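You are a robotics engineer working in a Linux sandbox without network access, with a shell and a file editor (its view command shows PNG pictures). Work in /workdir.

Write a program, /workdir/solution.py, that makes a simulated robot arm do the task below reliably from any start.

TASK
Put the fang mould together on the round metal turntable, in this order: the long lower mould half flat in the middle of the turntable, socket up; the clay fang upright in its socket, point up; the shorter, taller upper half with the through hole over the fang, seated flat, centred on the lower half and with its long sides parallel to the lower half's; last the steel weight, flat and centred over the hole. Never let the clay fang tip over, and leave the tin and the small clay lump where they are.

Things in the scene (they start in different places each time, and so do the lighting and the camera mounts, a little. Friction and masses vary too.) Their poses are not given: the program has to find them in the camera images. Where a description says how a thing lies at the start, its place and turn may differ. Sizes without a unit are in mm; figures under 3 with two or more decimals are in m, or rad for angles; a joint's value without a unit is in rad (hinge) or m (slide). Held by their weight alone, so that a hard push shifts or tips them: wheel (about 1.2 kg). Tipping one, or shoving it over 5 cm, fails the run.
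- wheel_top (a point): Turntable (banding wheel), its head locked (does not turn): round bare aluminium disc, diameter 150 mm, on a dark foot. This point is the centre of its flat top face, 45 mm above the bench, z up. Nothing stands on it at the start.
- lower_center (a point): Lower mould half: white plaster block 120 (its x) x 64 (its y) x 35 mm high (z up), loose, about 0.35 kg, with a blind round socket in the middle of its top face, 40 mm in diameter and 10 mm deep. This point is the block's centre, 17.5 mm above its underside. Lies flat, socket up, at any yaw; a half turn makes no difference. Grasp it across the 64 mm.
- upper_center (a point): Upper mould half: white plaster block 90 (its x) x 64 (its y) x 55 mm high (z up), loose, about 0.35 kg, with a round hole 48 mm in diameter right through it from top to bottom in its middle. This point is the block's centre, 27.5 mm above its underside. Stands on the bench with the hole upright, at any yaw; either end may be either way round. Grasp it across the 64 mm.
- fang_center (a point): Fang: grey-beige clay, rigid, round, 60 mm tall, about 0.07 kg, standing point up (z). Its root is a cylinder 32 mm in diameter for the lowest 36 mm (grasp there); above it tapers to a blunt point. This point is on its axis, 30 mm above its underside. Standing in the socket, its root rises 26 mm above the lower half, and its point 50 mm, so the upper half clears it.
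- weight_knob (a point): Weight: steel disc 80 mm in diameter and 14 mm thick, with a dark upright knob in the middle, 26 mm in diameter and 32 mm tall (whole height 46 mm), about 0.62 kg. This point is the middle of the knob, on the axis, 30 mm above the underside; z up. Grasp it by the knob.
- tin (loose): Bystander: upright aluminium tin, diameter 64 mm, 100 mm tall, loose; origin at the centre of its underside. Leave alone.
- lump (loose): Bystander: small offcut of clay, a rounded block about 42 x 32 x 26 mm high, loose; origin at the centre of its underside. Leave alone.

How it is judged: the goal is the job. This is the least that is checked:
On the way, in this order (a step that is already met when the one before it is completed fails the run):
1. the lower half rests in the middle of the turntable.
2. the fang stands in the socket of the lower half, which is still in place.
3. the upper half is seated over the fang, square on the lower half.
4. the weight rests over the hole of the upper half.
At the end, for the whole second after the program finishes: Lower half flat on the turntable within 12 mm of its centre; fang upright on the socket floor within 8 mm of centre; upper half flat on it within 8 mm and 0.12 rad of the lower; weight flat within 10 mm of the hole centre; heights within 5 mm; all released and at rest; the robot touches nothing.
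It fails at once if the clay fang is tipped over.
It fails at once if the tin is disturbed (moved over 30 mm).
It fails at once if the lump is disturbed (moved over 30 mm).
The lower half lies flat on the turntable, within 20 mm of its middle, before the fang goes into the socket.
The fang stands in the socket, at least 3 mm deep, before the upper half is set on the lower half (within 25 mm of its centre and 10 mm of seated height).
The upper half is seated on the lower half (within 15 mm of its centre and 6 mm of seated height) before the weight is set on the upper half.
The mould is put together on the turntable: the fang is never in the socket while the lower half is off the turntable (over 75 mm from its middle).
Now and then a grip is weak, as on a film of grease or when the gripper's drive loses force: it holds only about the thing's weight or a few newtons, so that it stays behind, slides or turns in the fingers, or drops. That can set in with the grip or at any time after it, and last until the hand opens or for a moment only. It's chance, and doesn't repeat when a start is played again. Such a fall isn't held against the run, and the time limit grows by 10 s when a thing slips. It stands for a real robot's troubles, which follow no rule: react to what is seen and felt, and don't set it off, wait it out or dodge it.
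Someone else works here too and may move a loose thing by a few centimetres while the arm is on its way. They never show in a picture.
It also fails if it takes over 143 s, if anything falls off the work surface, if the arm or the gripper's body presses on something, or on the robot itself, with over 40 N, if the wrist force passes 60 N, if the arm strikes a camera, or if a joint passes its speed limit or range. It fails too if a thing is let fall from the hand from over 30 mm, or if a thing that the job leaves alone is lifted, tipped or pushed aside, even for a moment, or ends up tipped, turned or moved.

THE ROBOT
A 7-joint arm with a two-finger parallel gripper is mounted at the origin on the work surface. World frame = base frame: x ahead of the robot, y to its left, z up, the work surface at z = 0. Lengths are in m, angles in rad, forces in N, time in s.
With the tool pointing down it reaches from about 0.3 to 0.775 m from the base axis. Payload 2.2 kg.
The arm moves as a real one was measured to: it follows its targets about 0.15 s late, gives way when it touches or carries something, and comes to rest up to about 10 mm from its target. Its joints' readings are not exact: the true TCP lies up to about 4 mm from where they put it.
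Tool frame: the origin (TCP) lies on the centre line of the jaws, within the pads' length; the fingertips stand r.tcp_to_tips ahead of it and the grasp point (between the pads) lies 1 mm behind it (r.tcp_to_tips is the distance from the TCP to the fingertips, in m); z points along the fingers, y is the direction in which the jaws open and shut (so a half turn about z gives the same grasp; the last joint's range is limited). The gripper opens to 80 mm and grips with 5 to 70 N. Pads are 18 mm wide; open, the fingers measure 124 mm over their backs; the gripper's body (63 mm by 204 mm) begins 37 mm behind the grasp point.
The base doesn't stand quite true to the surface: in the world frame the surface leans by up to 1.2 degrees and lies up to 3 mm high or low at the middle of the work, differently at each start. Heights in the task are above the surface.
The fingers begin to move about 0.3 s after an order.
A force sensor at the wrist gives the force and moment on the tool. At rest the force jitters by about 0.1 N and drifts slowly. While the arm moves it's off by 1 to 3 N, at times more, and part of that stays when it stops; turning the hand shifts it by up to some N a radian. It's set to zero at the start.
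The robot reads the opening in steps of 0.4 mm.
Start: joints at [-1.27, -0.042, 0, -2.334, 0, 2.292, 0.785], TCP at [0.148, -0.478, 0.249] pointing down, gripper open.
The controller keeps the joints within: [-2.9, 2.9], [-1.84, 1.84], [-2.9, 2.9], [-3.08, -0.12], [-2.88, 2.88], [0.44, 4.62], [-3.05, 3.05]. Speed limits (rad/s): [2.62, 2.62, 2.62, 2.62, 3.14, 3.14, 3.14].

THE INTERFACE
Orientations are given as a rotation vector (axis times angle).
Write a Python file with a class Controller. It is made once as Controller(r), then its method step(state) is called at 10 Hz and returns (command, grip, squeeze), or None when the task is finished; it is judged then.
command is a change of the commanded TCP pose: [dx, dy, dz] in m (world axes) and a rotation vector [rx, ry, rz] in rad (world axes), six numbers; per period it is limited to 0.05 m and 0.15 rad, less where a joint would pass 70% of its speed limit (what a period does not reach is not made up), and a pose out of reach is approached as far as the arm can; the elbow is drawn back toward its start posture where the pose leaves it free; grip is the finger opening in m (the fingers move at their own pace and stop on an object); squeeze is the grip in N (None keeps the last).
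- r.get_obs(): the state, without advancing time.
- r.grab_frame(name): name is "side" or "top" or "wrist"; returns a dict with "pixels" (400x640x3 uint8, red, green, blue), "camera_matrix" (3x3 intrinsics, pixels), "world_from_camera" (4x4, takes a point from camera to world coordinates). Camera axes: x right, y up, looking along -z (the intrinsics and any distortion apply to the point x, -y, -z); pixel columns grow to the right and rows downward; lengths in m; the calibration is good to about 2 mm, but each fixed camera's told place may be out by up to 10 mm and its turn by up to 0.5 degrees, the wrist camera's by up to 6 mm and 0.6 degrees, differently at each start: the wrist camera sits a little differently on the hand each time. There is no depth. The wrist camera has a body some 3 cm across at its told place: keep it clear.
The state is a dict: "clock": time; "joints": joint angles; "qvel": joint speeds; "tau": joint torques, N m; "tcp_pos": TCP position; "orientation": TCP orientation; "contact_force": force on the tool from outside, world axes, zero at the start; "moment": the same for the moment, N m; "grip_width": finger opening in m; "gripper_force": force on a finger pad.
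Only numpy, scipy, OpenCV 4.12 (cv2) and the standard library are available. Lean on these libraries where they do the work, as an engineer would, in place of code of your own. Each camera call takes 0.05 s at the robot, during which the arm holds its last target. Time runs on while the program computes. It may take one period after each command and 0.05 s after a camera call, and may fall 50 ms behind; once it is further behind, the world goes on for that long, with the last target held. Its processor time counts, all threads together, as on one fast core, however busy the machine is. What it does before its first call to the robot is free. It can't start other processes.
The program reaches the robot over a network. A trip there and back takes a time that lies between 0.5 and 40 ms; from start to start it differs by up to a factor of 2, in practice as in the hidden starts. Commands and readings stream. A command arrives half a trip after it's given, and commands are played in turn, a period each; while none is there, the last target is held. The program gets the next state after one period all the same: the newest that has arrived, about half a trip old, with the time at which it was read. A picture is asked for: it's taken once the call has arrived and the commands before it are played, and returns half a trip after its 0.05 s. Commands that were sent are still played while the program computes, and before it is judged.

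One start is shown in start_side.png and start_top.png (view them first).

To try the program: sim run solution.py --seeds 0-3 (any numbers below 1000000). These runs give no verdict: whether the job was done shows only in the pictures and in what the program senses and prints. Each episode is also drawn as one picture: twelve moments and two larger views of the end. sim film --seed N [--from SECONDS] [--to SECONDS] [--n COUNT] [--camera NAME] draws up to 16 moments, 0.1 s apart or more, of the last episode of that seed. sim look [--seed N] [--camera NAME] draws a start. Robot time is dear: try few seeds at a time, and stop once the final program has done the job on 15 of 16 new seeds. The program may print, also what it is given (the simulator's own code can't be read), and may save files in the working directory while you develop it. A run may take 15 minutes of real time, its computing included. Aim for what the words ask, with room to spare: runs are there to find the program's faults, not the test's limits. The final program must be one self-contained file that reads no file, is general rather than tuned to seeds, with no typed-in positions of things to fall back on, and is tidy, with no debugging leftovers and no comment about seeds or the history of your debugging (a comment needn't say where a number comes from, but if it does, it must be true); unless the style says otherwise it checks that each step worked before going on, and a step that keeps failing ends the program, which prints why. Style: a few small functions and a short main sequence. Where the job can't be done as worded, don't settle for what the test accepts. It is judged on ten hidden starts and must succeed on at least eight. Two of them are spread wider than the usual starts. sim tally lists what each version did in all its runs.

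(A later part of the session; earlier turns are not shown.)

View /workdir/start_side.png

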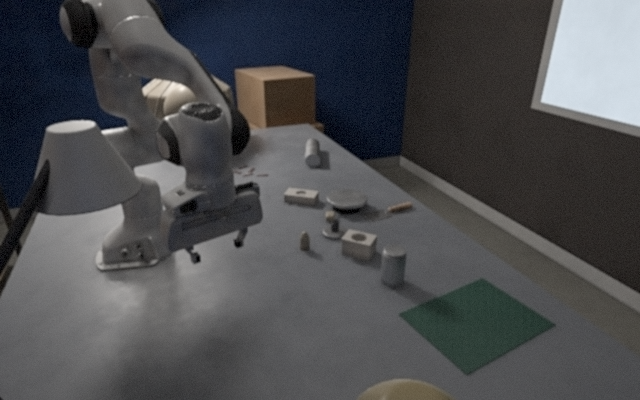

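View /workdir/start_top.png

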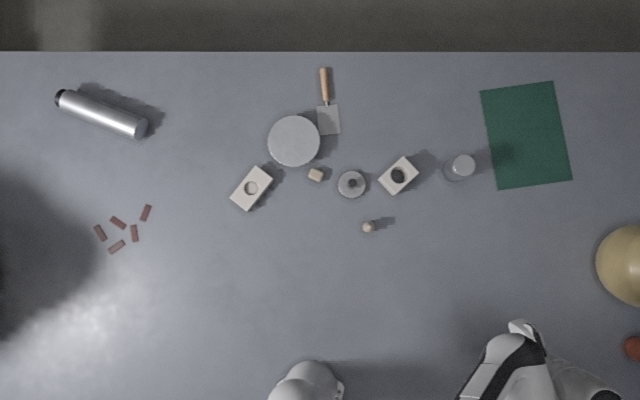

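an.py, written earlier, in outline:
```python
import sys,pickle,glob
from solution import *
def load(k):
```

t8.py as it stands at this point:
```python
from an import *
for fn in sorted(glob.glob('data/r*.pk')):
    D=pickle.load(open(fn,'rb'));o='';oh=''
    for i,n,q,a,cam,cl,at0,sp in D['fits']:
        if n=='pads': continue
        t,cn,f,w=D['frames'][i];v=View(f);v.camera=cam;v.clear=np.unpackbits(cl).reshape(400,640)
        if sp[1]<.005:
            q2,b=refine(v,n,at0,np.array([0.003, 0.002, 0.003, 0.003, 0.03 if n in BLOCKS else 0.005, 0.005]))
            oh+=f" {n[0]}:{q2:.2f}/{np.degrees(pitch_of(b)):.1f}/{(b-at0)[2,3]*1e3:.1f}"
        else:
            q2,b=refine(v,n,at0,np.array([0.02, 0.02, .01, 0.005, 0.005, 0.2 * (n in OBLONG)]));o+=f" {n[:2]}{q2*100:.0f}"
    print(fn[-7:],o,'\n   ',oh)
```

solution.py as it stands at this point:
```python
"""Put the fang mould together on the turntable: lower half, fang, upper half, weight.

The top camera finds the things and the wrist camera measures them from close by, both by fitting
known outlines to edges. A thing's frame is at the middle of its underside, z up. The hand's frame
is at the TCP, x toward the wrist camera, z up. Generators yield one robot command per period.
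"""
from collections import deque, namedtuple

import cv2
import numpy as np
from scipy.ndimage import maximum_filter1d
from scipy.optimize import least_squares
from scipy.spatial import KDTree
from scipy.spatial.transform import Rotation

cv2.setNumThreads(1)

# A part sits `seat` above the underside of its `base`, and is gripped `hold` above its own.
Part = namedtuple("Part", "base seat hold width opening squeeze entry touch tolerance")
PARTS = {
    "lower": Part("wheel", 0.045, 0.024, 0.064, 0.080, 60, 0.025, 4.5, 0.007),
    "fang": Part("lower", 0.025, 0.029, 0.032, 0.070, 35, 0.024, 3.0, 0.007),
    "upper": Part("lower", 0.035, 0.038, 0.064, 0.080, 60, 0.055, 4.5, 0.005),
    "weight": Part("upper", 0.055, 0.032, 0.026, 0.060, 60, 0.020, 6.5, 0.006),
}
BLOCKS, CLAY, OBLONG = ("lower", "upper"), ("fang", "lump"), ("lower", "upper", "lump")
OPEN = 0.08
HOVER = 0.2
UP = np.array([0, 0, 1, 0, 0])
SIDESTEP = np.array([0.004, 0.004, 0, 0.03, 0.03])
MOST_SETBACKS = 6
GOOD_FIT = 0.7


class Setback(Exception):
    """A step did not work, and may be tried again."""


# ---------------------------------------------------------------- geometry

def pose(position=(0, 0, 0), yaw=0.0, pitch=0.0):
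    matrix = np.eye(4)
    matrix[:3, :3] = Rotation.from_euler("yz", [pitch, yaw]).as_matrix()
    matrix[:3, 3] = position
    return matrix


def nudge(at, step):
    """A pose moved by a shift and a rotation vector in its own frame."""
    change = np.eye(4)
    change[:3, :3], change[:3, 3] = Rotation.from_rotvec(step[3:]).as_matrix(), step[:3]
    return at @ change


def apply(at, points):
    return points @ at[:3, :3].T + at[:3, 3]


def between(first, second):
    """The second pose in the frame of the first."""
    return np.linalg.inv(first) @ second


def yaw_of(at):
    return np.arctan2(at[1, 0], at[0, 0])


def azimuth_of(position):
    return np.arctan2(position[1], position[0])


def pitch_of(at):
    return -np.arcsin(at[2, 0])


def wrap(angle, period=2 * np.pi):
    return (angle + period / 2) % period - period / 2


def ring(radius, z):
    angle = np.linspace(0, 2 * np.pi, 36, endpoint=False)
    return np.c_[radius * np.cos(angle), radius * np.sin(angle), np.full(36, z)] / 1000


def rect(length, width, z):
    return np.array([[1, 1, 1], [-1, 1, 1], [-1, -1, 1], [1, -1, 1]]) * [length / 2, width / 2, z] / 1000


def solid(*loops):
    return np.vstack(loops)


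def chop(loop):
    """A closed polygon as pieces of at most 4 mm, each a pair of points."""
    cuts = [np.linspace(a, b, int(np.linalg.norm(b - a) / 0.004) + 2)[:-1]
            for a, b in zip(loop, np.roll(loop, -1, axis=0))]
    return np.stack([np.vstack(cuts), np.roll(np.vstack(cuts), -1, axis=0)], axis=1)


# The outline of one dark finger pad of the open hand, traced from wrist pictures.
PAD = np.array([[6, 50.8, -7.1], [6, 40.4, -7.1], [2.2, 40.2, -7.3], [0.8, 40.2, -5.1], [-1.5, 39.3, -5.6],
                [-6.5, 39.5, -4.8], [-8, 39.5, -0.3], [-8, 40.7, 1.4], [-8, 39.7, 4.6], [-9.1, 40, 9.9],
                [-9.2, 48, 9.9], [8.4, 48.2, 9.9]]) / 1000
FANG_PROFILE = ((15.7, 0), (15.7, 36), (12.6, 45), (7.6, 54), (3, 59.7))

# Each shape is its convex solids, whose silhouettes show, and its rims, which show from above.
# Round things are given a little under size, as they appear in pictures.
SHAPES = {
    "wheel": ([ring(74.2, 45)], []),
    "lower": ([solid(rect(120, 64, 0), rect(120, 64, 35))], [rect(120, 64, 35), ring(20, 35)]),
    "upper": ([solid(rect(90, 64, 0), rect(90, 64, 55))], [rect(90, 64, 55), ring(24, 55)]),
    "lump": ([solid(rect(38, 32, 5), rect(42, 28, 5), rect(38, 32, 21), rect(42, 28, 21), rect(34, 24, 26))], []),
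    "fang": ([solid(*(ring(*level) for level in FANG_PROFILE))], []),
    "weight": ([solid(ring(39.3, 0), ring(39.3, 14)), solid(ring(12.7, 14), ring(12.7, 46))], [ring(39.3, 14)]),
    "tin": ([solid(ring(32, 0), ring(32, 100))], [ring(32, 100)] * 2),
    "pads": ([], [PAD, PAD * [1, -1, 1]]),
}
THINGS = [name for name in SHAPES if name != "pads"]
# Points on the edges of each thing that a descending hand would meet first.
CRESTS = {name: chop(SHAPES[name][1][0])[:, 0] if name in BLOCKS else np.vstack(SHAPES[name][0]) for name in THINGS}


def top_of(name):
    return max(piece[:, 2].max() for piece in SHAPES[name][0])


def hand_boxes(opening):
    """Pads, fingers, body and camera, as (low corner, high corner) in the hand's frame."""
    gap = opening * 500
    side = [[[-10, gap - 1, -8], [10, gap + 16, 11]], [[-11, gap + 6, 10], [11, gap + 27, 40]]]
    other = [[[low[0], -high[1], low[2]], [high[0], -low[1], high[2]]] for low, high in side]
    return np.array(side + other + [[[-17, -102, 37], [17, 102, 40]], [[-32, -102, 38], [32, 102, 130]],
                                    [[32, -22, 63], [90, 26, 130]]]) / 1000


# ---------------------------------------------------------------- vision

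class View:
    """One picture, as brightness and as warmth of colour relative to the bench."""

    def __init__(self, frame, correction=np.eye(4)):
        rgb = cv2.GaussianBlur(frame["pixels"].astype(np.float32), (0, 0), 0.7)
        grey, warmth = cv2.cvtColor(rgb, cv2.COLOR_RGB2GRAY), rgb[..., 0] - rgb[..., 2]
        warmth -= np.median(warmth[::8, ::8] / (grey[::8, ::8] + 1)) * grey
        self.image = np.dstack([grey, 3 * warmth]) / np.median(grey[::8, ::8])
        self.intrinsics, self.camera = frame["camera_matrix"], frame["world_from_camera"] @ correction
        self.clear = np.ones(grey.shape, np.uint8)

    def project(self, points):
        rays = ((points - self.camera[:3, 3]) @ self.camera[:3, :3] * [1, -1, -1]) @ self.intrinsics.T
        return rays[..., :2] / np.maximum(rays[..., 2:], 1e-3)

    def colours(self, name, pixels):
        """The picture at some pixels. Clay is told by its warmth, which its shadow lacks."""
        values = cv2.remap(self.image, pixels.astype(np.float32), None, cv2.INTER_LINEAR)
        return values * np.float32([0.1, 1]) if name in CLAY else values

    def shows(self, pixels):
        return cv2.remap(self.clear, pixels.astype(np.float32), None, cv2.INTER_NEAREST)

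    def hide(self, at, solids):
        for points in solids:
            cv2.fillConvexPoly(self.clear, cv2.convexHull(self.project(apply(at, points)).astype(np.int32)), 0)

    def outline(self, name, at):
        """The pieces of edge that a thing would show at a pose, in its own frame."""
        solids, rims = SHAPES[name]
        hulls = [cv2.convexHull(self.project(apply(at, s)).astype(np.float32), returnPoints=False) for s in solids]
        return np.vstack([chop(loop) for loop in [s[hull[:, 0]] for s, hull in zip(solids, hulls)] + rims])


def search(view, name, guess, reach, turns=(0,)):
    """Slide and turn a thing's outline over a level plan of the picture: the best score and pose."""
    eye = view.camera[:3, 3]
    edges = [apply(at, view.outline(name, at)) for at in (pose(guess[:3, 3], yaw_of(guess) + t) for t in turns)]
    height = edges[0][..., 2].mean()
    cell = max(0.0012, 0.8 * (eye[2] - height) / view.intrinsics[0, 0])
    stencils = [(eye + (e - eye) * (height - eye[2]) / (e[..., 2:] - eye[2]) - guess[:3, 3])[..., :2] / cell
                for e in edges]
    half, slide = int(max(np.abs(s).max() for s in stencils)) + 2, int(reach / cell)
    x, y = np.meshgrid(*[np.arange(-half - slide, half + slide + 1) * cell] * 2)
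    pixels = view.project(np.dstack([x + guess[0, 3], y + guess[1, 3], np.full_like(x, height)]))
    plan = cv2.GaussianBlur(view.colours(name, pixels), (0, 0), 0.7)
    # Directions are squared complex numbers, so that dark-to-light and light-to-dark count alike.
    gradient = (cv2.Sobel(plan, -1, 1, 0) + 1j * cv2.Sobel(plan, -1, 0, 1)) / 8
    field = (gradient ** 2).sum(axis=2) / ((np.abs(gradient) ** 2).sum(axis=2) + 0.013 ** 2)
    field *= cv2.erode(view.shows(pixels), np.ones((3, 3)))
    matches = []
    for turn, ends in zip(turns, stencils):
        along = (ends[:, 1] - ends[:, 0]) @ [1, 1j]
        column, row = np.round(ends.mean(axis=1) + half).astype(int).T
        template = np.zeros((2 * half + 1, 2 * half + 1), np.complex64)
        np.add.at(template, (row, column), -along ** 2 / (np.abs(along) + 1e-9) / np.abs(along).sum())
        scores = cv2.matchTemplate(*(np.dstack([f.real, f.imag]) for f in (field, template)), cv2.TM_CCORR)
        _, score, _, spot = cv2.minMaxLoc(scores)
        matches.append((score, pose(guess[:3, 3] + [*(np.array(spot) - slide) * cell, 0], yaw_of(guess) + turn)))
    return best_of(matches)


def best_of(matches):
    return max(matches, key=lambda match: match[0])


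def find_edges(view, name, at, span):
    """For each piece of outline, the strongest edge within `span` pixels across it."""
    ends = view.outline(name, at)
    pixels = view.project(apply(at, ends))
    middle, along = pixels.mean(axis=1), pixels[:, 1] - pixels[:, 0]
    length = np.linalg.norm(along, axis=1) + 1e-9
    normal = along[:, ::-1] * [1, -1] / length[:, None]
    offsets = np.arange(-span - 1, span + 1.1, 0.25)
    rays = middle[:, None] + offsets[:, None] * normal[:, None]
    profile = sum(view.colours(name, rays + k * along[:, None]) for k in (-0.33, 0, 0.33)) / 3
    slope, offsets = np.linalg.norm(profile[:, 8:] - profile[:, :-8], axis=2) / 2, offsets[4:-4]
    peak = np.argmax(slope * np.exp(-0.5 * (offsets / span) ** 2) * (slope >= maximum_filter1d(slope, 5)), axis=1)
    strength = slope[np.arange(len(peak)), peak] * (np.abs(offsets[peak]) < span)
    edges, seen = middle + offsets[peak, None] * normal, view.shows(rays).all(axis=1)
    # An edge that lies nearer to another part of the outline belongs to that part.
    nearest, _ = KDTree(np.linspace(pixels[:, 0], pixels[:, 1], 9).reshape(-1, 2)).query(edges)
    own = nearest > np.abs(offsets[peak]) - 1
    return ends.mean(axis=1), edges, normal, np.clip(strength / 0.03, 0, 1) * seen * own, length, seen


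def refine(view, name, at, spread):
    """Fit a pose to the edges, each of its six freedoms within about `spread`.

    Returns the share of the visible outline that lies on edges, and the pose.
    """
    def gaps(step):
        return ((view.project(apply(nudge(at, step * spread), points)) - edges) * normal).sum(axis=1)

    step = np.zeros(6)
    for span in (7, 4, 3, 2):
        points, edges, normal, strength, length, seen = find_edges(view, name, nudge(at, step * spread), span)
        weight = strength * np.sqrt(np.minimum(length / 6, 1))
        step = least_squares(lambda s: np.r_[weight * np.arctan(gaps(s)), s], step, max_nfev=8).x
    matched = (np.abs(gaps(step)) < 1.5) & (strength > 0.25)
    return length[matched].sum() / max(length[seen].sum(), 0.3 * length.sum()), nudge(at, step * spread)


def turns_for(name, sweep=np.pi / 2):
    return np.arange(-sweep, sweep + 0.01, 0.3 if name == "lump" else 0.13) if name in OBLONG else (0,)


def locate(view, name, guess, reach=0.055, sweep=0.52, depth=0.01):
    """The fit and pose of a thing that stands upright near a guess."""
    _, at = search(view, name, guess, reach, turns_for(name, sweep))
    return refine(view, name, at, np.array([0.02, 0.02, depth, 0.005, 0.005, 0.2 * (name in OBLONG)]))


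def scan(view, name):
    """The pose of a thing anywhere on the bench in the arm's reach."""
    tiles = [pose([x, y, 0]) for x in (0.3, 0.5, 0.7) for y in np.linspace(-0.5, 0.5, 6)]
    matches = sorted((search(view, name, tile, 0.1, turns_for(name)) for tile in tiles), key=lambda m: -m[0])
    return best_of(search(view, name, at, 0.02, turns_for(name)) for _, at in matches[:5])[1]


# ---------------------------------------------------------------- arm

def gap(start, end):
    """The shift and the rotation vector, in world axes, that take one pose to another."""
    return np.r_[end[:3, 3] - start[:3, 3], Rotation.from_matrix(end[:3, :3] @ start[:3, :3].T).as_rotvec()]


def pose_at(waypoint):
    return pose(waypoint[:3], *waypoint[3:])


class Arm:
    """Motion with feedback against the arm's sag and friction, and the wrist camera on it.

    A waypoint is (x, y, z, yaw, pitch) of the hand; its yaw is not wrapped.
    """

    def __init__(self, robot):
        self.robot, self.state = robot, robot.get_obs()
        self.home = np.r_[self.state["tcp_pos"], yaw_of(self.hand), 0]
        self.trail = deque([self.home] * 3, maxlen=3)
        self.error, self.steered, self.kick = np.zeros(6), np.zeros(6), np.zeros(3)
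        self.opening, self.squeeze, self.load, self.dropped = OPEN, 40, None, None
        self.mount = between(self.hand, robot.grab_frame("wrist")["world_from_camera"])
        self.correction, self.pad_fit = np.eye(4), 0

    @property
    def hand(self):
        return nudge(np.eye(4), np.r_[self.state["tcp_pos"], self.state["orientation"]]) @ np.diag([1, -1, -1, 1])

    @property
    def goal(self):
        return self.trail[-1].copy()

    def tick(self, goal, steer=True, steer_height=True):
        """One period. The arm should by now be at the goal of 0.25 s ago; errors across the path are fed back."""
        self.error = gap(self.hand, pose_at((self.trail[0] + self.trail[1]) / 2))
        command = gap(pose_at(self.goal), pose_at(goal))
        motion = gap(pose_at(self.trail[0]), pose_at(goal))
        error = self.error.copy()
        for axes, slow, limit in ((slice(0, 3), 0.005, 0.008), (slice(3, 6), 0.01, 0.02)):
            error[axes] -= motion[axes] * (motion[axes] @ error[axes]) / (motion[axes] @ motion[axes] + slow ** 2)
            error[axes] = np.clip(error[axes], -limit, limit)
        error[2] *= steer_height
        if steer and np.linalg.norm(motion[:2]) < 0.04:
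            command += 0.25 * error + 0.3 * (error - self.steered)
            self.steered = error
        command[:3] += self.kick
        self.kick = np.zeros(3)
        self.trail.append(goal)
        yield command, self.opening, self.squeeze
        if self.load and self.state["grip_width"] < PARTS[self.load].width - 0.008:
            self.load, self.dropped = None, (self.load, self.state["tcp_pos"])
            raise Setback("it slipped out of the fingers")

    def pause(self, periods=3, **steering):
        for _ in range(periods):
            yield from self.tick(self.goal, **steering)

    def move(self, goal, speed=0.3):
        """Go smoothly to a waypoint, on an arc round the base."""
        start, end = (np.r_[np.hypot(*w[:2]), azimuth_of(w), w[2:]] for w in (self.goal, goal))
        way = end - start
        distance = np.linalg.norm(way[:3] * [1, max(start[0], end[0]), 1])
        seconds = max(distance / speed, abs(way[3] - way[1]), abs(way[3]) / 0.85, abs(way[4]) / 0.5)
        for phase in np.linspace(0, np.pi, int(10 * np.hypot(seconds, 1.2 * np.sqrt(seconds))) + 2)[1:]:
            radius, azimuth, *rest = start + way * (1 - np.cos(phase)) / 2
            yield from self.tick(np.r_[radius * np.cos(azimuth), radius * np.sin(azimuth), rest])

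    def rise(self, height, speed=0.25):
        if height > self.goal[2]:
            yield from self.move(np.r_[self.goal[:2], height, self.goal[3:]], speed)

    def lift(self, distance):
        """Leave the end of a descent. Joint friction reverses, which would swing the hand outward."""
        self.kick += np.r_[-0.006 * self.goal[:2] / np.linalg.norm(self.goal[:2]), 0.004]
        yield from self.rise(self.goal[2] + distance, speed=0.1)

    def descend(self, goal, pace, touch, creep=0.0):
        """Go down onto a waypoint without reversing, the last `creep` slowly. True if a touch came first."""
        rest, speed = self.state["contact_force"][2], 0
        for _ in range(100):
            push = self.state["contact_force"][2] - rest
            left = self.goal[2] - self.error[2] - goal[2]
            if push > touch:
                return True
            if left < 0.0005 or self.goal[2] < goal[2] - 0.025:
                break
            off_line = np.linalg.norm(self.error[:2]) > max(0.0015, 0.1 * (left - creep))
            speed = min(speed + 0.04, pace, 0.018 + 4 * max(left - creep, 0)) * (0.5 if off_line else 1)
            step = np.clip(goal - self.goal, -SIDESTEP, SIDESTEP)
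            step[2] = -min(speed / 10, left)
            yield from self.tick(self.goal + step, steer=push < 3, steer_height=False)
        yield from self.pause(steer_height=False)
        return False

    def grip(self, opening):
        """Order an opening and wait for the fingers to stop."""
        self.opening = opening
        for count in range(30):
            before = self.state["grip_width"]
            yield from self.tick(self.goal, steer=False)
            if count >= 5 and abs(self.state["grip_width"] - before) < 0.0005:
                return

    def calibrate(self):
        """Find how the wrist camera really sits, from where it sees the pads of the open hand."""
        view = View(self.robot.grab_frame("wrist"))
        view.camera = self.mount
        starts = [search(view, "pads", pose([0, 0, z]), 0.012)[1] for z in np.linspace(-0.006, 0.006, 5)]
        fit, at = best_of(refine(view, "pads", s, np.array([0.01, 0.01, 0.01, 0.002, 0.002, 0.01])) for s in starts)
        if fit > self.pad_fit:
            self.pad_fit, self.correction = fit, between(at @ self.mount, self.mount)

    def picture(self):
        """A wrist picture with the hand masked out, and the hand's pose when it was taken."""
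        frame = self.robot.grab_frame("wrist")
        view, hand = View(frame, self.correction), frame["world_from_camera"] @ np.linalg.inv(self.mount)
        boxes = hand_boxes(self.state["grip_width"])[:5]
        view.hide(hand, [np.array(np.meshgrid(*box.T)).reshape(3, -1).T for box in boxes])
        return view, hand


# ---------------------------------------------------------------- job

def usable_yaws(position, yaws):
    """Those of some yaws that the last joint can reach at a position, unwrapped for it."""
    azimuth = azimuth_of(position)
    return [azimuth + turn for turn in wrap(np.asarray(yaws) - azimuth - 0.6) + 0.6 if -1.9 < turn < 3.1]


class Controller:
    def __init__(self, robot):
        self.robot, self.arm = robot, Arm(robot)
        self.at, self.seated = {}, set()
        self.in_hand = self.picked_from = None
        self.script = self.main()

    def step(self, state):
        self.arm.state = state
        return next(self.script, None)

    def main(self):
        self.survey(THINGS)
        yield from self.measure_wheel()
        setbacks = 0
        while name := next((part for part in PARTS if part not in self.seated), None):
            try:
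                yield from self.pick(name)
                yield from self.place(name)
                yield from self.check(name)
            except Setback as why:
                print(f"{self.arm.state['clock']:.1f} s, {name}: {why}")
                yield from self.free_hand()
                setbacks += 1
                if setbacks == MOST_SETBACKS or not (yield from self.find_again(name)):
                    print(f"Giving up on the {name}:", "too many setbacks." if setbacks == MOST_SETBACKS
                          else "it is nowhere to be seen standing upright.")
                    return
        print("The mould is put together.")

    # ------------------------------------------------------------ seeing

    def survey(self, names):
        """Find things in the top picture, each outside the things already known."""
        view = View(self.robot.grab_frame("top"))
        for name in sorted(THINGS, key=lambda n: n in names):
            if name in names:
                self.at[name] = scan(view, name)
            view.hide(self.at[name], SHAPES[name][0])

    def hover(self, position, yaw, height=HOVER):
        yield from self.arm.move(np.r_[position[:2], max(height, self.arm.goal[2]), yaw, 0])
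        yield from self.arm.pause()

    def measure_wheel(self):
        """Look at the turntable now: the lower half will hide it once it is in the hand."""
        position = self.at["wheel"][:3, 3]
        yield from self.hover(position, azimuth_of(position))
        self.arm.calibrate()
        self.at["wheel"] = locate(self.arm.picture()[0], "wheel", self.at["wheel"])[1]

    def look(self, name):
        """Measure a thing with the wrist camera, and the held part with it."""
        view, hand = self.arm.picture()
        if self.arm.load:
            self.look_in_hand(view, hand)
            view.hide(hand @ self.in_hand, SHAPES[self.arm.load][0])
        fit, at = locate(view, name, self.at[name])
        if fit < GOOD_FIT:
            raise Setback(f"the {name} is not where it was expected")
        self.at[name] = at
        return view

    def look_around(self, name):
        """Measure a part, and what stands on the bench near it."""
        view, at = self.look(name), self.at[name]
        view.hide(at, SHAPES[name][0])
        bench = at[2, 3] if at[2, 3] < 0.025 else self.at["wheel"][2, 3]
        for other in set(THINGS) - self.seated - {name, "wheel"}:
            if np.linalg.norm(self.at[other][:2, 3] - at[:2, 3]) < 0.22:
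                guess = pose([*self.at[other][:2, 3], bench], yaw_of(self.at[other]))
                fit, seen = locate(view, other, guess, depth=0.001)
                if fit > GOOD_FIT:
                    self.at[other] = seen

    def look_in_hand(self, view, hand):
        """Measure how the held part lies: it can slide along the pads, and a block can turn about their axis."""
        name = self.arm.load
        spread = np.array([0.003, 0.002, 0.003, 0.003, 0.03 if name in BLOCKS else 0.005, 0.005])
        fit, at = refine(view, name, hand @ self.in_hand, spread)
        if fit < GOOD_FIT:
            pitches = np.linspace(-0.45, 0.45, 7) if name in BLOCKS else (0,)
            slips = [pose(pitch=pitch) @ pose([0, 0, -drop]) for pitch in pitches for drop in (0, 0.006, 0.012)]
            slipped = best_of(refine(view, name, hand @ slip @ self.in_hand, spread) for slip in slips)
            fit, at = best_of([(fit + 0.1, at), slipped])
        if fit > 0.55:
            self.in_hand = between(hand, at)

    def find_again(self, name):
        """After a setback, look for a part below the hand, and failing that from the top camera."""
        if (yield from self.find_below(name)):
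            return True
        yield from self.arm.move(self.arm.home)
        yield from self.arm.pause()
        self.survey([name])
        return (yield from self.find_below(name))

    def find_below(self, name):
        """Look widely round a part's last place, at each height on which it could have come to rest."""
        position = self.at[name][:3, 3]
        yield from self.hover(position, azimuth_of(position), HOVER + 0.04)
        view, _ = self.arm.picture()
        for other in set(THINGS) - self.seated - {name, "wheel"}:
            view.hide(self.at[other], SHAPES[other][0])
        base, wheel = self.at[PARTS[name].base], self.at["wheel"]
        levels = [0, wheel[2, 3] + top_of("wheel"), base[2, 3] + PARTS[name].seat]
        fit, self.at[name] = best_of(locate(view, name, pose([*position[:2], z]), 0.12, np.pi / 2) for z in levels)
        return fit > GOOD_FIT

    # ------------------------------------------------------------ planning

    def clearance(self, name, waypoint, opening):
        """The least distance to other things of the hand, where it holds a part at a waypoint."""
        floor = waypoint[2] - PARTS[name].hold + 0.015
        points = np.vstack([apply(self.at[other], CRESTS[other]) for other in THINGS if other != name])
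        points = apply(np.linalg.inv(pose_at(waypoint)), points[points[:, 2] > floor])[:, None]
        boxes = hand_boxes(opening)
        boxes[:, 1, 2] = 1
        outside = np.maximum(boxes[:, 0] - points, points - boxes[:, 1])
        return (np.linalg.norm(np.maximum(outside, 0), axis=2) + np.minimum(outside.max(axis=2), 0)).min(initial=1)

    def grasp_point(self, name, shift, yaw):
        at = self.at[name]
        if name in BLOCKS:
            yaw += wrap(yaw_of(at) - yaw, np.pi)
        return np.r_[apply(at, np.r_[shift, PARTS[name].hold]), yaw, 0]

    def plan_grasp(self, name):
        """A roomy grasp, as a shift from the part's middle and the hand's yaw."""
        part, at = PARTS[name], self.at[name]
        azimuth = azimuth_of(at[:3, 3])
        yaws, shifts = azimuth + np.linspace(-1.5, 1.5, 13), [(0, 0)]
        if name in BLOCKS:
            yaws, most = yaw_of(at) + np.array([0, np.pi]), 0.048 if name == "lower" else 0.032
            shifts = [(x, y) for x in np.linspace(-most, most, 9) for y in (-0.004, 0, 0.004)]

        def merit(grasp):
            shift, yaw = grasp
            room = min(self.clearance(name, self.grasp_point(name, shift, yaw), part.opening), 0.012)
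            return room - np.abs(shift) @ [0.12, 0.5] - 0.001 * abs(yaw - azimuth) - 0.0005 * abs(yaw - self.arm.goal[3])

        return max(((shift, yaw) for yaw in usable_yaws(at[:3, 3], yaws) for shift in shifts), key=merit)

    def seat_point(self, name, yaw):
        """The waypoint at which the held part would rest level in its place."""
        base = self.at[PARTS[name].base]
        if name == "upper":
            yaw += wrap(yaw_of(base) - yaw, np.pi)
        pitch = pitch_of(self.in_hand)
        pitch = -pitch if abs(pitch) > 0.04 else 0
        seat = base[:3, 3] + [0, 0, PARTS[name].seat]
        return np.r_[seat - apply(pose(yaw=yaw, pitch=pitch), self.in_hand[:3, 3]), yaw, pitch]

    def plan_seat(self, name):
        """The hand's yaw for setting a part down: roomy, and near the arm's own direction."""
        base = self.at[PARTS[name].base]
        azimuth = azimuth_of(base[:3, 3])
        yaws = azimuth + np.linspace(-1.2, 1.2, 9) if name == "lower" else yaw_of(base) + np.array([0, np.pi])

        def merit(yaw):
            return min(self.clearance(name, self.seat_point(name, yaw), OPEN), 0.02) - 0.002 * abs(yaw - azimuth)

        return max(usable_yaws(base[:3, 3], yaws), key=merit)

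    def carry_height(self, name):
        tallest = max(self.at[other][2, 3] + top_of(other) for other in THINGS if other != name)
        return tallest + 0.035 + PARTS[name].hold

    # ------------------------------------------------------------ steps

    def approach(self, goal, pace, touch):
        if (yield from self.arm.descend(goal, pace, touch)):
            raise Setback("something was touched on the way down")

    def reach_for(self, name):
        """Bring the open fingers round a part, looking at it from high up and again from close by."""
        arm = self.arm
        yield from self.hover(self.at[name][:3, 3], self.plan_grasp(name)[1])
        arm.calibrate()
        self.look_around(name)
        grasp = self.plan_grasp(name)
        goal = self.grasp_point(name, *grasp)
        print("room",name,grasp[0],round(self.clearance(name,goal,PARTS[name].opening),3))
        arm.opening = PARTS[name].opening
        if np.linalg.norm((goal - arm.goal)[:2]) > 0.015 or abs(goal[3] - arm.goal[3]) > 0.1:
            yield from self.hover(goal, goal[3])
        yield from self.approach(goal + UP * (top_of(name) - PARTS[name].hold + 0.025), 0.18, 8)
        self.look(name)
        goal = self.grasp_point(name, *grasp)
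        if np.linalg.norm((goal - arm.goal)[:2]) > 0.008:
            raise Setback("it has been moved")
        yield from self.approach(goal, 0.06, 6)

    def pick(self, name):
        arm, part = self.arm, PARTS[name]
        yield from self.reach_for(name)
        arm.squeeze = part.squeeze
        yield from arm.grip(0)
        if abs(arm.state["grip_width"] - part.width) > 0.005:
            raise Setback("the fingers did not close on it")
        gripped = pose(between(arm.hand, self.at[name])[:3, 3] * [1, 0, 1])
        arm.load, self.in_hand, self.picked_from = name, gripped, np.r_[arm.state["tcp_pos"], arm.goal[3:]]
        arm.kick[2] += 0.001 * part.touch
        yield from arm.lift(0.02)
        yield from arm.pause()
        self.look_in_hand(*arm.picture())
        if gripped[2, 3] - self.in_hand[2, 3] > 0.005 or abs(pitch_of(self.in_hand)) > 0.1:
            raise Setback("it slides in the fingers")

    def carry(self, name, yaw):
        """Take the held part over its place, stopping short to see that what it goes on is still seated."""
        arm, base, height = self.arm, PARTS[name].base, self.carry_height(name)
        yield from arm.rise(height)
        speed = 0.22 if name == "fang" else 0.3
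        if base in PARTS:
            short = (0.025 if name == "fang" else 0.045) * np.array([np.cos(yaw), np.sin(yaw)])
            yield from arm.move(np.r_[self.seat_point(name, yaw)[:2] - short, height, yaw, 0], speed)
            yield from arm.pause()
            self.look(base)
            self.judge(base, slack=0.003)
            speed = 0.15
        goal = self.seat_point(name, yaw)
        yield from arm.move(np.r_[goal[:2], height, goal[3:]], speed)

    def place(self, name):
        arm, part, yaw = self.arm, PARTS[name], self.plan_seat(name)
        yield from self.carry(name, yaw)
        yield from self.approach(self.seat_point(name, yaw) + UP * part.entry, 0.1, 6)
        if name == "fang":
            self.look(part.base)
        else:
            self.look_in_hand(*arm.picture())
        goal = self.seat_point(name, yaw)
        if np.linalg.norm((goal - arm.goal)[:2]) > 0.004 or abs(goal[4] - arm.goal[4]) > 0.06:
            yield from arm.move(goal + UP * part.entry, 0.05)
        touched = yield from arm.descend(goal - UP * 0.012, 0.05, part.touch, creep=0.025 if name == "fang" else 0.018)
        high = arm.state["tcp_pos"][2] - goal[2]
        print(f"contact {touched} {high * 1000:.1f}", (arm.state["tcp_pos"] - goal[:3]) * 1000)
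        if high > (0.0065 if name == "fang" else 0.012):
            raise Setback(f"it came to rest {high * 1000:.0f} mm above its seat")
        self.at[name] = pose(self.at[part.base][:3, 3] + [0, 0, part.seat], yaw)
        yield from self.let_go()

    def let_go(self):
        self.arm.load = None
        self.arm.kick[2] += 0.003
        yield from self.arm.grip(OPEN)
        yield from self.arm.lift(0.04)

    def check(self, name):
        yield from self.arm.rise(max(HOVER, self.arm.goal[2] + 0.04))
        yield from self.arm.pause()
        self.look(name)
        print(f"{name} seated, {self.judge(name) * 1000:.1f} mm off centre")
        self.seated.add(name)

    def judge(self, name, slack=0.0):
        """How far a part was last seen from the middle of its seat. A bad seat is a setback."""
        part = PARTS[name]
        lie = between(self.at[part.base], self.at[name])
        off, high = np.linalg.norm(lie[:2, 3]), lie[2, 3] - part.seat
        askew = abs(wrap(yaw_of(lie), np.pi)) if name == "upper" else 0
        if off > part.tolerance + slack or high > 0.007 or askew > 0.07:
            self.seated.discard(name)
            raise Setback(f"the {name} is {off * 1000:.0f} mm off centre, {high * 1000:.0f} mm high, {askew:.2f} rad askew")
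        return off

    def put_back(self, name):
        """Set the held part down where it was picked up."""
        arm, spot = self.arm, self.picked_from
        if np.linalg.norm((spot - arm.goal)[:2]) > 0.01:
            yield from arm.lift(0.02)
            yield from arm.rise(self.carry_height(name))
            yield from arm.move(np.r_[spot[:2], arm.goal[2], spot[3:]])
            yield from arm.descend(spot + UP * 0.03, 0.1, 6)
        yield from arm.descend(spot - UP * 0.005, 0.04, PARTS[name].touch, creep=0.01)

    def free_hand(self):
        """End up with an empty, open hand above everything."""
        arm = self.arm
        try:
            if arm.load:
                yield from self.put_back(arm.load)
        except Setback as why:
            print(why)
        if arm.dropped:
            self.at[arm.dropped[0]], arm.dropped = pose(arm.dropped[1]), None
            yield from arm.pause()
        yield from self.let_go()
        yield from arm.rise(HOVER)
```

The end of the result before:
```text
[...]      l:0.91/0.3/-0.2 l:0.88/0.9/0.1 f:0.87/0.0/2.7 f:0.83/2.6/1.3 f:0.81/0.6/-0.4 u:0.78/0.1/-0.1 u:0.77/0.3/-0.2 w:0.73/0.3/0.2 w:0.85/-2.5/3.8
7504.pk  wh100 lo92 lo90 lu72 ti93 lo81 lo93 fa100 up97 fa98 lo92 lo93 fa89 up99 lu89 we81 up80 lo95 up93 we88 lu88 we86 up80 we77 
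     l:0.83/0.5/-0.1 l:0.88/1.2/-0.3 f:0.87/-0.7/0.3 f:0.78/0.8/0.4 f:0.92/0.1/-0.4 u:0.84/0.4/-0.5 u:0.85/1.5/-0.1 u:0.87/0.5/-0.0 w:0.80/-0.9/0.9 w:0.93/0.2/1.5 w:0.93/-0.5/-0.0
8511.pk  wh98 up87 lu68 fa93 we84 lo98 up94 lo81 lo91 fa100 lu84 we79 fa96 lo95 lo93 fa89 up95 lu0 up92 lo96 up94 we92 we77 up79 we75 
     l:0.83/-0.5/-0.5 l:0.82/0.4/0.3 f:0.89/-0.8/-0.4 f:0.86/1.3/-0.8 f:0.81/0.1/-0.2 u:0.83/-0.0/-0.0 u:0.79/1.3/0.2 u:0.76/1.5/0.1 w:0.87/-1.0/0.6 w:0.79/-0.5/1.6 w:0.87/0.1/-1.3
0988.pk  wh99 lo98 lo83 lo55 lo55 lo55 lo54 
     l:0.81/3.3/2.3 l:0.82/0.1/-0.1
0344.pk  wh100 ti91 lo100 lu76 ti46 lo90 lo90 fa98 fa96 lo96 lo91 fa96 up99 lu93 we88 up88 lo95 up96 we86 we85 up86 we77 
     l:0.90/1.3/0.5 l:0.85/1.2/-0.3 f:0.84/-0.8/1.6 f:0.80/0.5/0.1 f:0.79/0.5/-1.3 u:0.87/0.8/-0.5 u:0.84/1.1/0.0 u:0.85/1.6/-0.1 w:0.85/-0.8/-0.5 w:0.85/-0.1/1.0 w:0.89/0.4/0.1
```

```bash
cd /workdir; cat > t9.py <<'E'
from an import *
D=load('0988');I=[]
for i,n,q,a,cam,cl,at0,sp in D['fits']:
    t,cn,f,w=D['frames'][i]
    if n!='lower' or not 14<t<18: continue
    v=View(f);v.camera=cam;v.clear=np.unpackbits(cl).reshape(400,640)
    print(t,np.degrees(pitch_of(at0)),np.degrees(pitch_of(a)))
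    im=cv2.resize(f['pixels'][...,::-1],None,fx=4,fy=4,interpolation=cv2.INTER_CUBIC);draw(im,v,n,at0,4)
    p,e,nm,s,l,seen=find_edges(v,n,at0,7)
    for x,k in zip(e,s):
        if k>.1: cv2.circle(im,tuple(((x+.5)*4).astype(int)),3,(0,255*k,0),-1)
    I.append(im[400:1400,600:1900])
cv2.imwrite('m.png',np.vstack(I))
E
python3 t9.py
```

View /workdir/m.png

```text
14.6167 -0.0 -0.03874704732372731
Traceback (most recent call last):
  File "/workdir/t9.py", line 11, in <module>
    if k>.1: cv2.circle(im,tuple(((x+.5)*4).astype(int)),3,(0,255*k,0),-1)
             ~~~~~~~~~~^^^^^^^^^^^^^^^^^^^^^^^^^^^^^^^^^^^^^^^^^^^^^^^^^^^
cv2.error: OpenCV(4.12.0) :-1: error: (-5:Bad argument) in function 'circle'
> Overload resolution failed:
>  - Scalar value for argument 'color' is not numeric
>  - Scalar value for argument 'color' is not numeric
```

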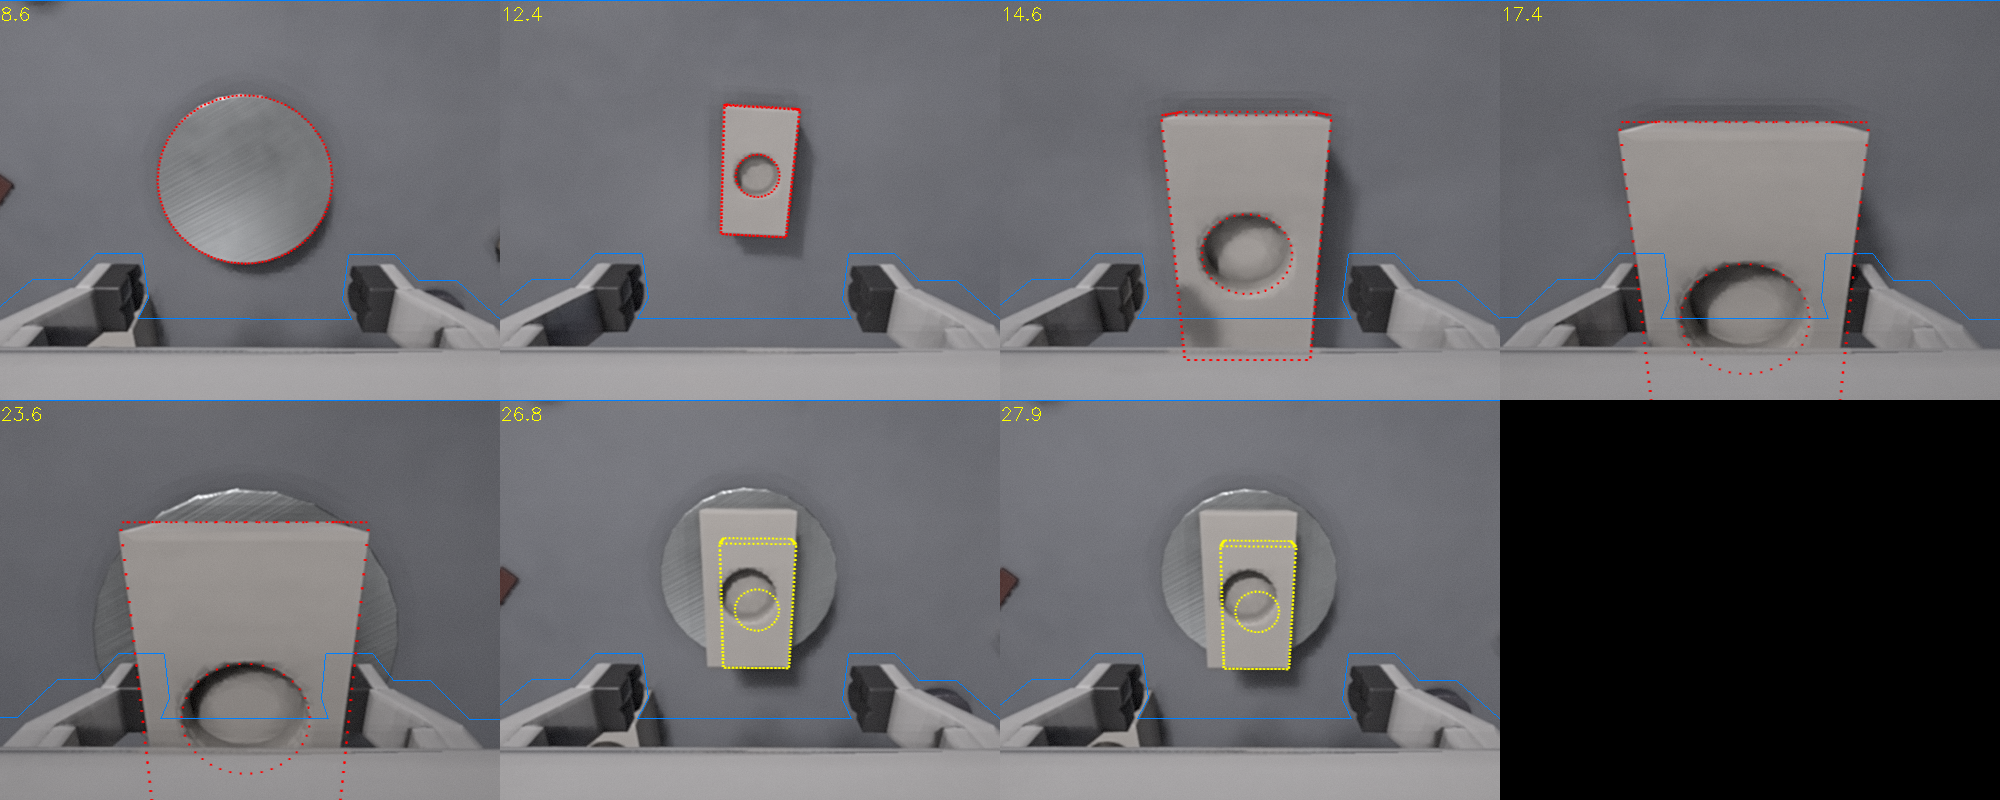

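```bash
cd /workdir; sed -i 's/255\*k,0/int(255*k),0/' t9.py; python3 t9.py
```

View /workdir/m.png

```text
14.6167 -0.0 -0.03874704732372731
17.4 -0.5425679749139319 3.260088189491096
```

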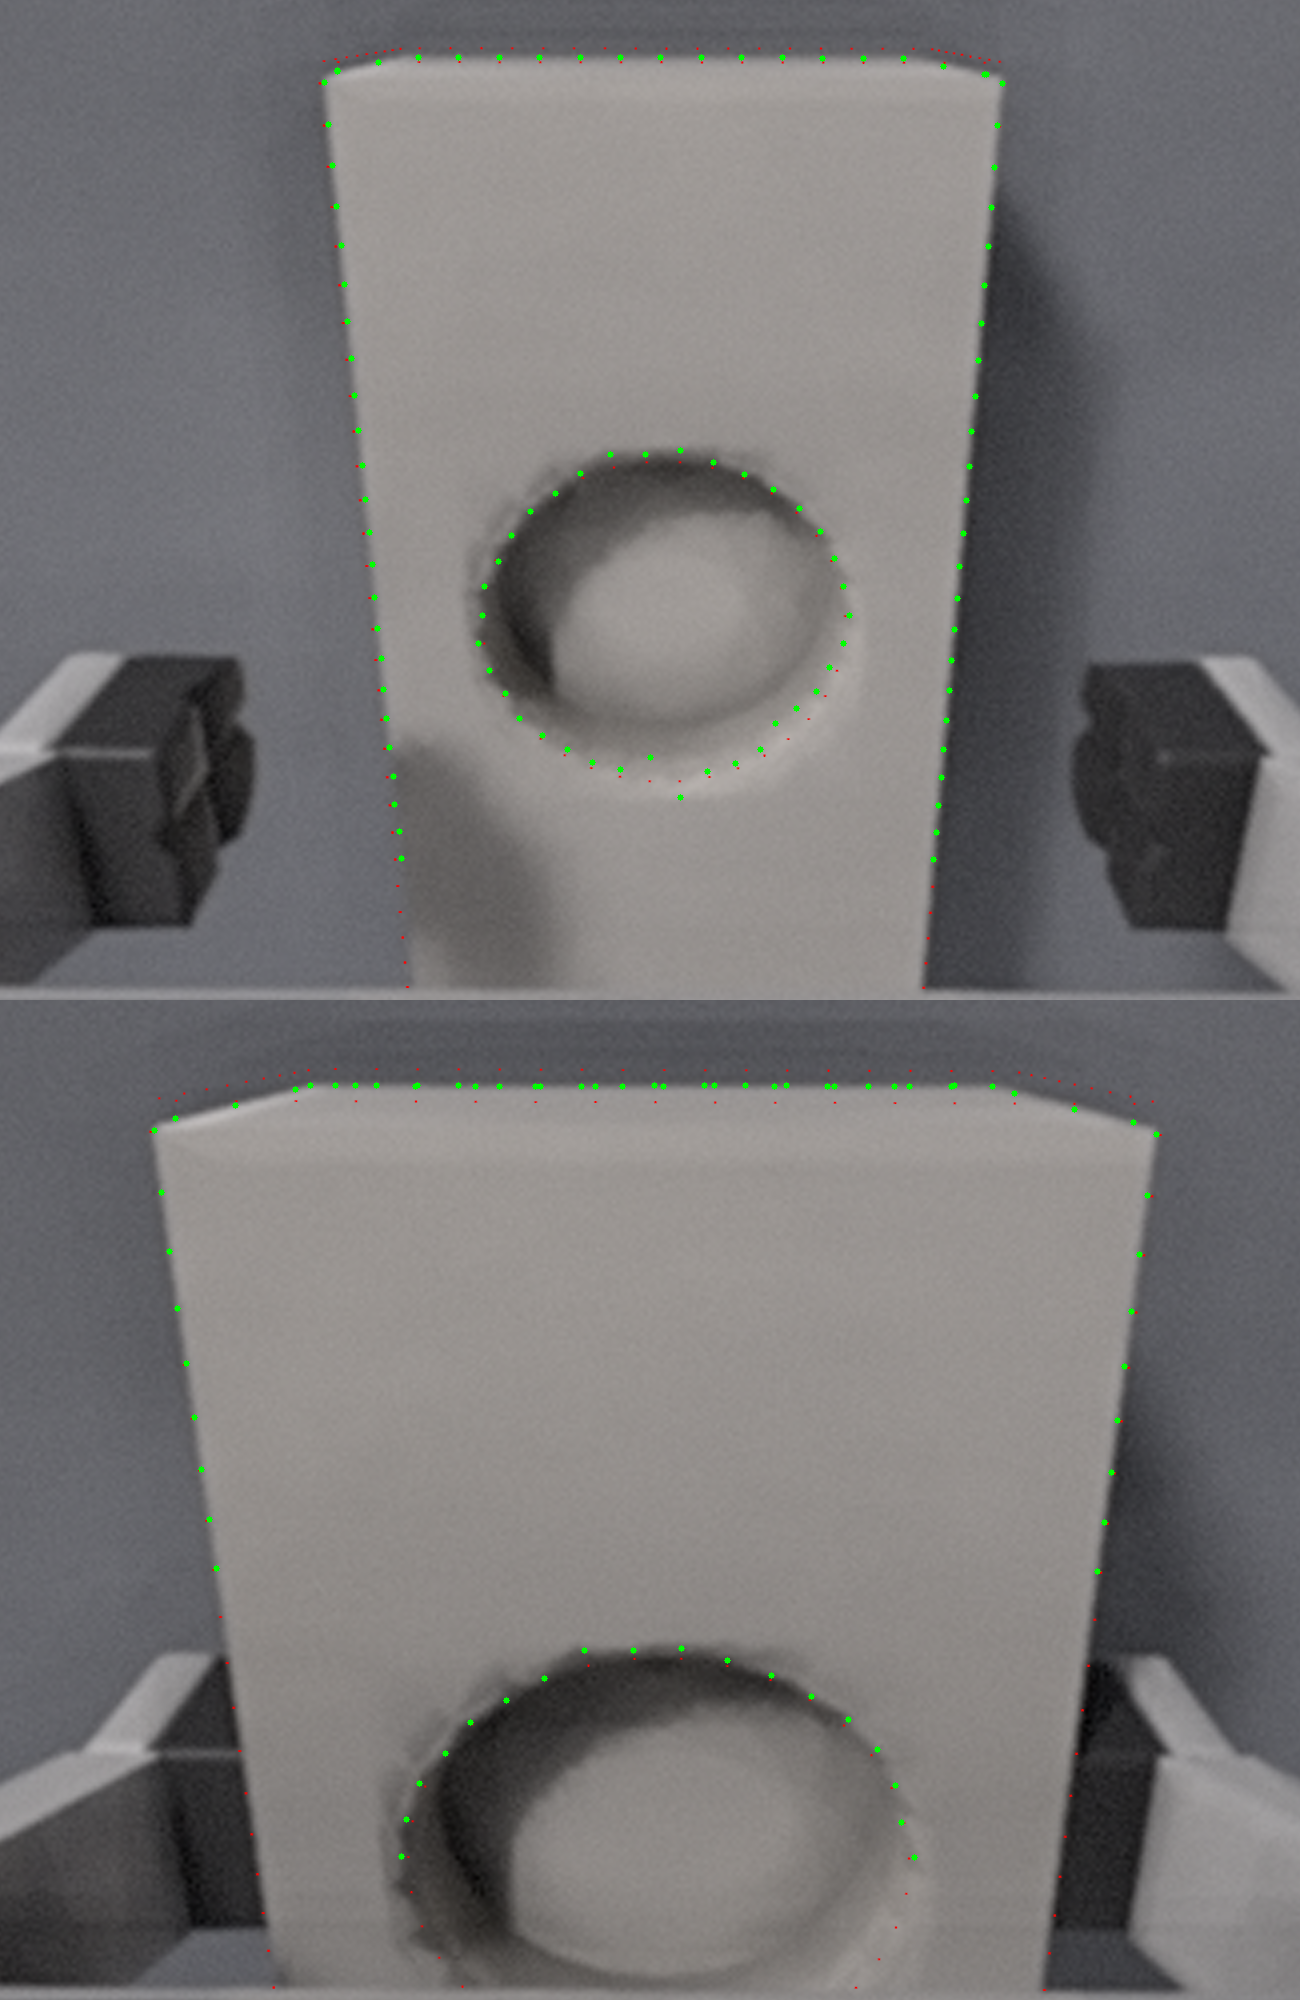

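```bash
cd /workdir; cp solution.py s_a.py; python3 - <<'E'
s=open('solution.py').read()
def rep(a,b):
    global s
    assert a in s,a
    s=s.replace(a,b)
rep('''    # An edge that lies nearer to another part of the outline belongs to that part.
    nearest, _ = KDTree(np.linspace(pixels[:, 0], pixels[:, 1], 9).reshape(-1, 2)).query(edges)
    own = nearest > np.abs(offsets[peak]) - 1
''','')
rep(' * seen * own',' * seen')
rep('from scipy.spatial import KDTree\n','')
rep('''    ends = view.outline(name, at)
    pixels = view.project(apply(at, ends))
''','''    ends = view.outline(name, at)
    if name in BLOCKS:
        # A faint top edge close inside the silhouette would be mistaken for it.
        hull = cv2.convexHull(view.project(apply(at, SHAPES[name][0][0])).astype(np.float32))
        inside = np.array([cv2.pointPolygonTest(hull, p, True) for p in view.project(apply(at, ends.mean(axis=1)))])
        ends = ends[(inside < 0.05) | (inside > span + 5)]
    pixels = view.project(apply(at, ends))
''')
open('solution.py','w').write(s)
E
cat > t8.py <<'E'
from an import *
import s_a, solution
for fn in sorted(glob.glob('data/r*.pk')):
  D=pickle.load(open(fn,'rb'))
  for M in (s_a,solution):
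    o='';oh=''
    for i,n,q,a,cam,cl,at0,sp in D['fits']:
        if n not in BLOCKS: continue
        t,cn,f,w=D['frames'][i];v=M.View(f);v.camera=cam;v.clear=np.unpackbits(cl).reshape(400,640)
        if sp[1]<.005:
            q2,b=M.refine(v,n,at0,np.array([0.003, 0.002, 0.003, 0.003, 0.03 if n in BLOCKS else 0.005, 0.005]))
            oh+=f" {n[0]}:{q2:.2f}/{np.degrees(pitch_of(b)):.1f}/{(b-at0)[2,3]*1e3:.1f}"
        else:
            q2,b=M.refine(v,n,at0,np.array([0.02, 0.02, .01, 0.005, 0.005, 0.2 * (n in OBLONG)]))
            if n=='lower': o+=f" {q2*100:.0f}{(b[:3,3]*1e3)}"
    print(fn[-7:],o,'\n   ',oh)
E
python3 t8.py
```

```text
7712.pk  99[492.  -81.6   3.3] 83[491.6 -82.1   2.7] 94[336.  350.4  50.5] 91[335.7 349.9  49.6] 90[336.1 349.6  49.7] 94[335.7 350.   49.7] 81[336.8 350.7  49.9] 93[335.7 350.1  49.8] 
     l:0.86/0.8/0.1 l:0.90/0.7/-0.4 u:0.85/1.0/-0.0 u:0.79/2.3/-0.0
7712.pk  99[492.  -81.6   3.3] 82[491.6 -82.    2.7] 95[335.7 350.1  50. ] 91[335.7 349.9  49.6] 87[336.  349.5  49.6] 94[335.7 350.   49.7] 80[336.7 350.5  49.8] 93[335.7 350.1  49.8] 
     l:0.86/0.8/0.1 l:0.90/0.7/-0.5 u:0.87/1.0/-0.1 u:0.79/2.3/0.0
0243.pk  92[491.3 -17.5   7.2] 91[490.6 -18.7   5.4] 91[ 609.5 -270.7   48.8] 98[ 608.9 -271.3   48. ] 91[ 609.3 -271.5   48.2] 98[ 609.2 -270.8   48.5] 
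     l:0.91/0.3/-0.2 l:0.88/0.9/0.1 u:0.78/0.1/-0.1 u:0.77/0.3/-0.2
0243.pk  91[491.8 -17.5   7.9] 90[490.6 -18.7   5.4] 91[ 609.9 -270.9   49.3] 98[ 608.9 -271.3   48. ] 94[ 609.3 -271.5   48.3] 98[ 609.2 -270.8   48.5] 
     l:0.92/0.2/-0.2 l:0.88/0.9/0.1 u:0.77/0.1/-0.1 u:0.78/0.3/-0.2
7504.pk  92[ 594.7 -228.6    2.1] 90[ 594.2 -231.     7.6] 81[ 595.  -231.3    6.4] 93[ 409.7 -255.5   52.8] 92[ 410.  -255.8   52.6] 93[ 410.4 -256.3   52.4] 95[ 409.6 -255.3   52.4] 
     l:0.83/0.5/-0.1 l:0.88/1.2/-0.3 u:0.84/0.4/-0.5 u:0.85/1.5/-0.1 u:0.87/0.5/-0.0
7504.pk  91[ 594.7 -228.6    2.1] 88[ 594.6 -230.9    8.3] 85[ 593.3 -231.7    6.3] 96[ 409.6 -255.4   52.7] 92[ 410.  -255.8   52.6] 95[ 410.4 -256.4   52.5] 95[ 409.6 -255.3   52.4] 
     l:0.84/0.5/-0.1 l:0.87/1.2/-0.3 u:0.83/0.3/-0.5 u:0.85/1.5/-0.1 u:0.86/0.5/-0.0
8511.pk  98[431.  334.4   0.9] 81[431.7 336.5   0.3] 91[560.3 -44.4  46.2] 95[559.7 -44.8  45.9] 93[560.2 -44.9  46.1] 96[559.2 -44.5  46.6] 
     l:0.83/-0.5/-0.5 l:0.82/0.4/0.3 u:0.83/-0.0/-0.0 u:0.79/1.3/0.2 u:0.76/1.5/0.1
8511.pk  98[431.  334.4   0.9] 90[432.  334.6   0.1] 91[560.8 -44.5  47. ] 95[559.7 -44.8  45.9] 93[560.4 -44.9  46.2] 96[559.2 -44.5  46.6] 
     l:0.86/-0.5/-0.5 l:0.82/0.4/0.3 u:0.82/-0.1/-0.0 u:0.79/1.4/0.3 u:0.79/1.5/0.1
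0988.pk  98[ 335.6 -301.    -1.7] 83[ 335.9 -301.1   -2.8] 55[578.8 249.8   7.6] 55[577.6 249.    5.9] 55[577.5 248.9   5.7] 54[577.3 248.8   5.2] 
     l:0.81/3.3/2.3 l:0.82/0.1/-0.1
0988.pk  97[ 335.4 -301.    -1.9] 87[ 334.5 -301.6   -2.9] 59[579.1 250.    8.1] 60[577.5 249.    5.9] 59[577.8 249.1   6.3] 59[577.  248.6   4.7] 
     l:0.86/-0.7/-0.6 l:0.88/-0.8/-0.9
0344.pk  100[ 689.6 -205.6    0.9] 90[ 690.1 -205.7    0.4] 90[ 505.3 -338.4   42.6] 96[ 505.7 -338.    42.4] 91[ 505.6 -338.2   42. ] 95[ 505.6 -338.3   42. ] 
     l:0.90/1.3/0.5 l:0.85/1.2/-0.3 u:0.87/0.8/-0.5 u:0.84/1.1/0.0 u:0.85/1.6/-0.1
0344.pk  99[ 689.7 -205.7    1. ] 90[ 689.8 -204.6    0.2] 90[ 505.1 -338.3   42.3] 96[ 505.7 -338.    42.4] 93[ 505.6 -338.2   42. ] 95[ 505.6 -338.3   42. ] 
     l:0.91/1.3/0.4 l:0.85/1.2/-0.3 u:0.87/0.7/-0.5 u:0.83/1.1/0.0 u:0.84/1.6/-0.1
```

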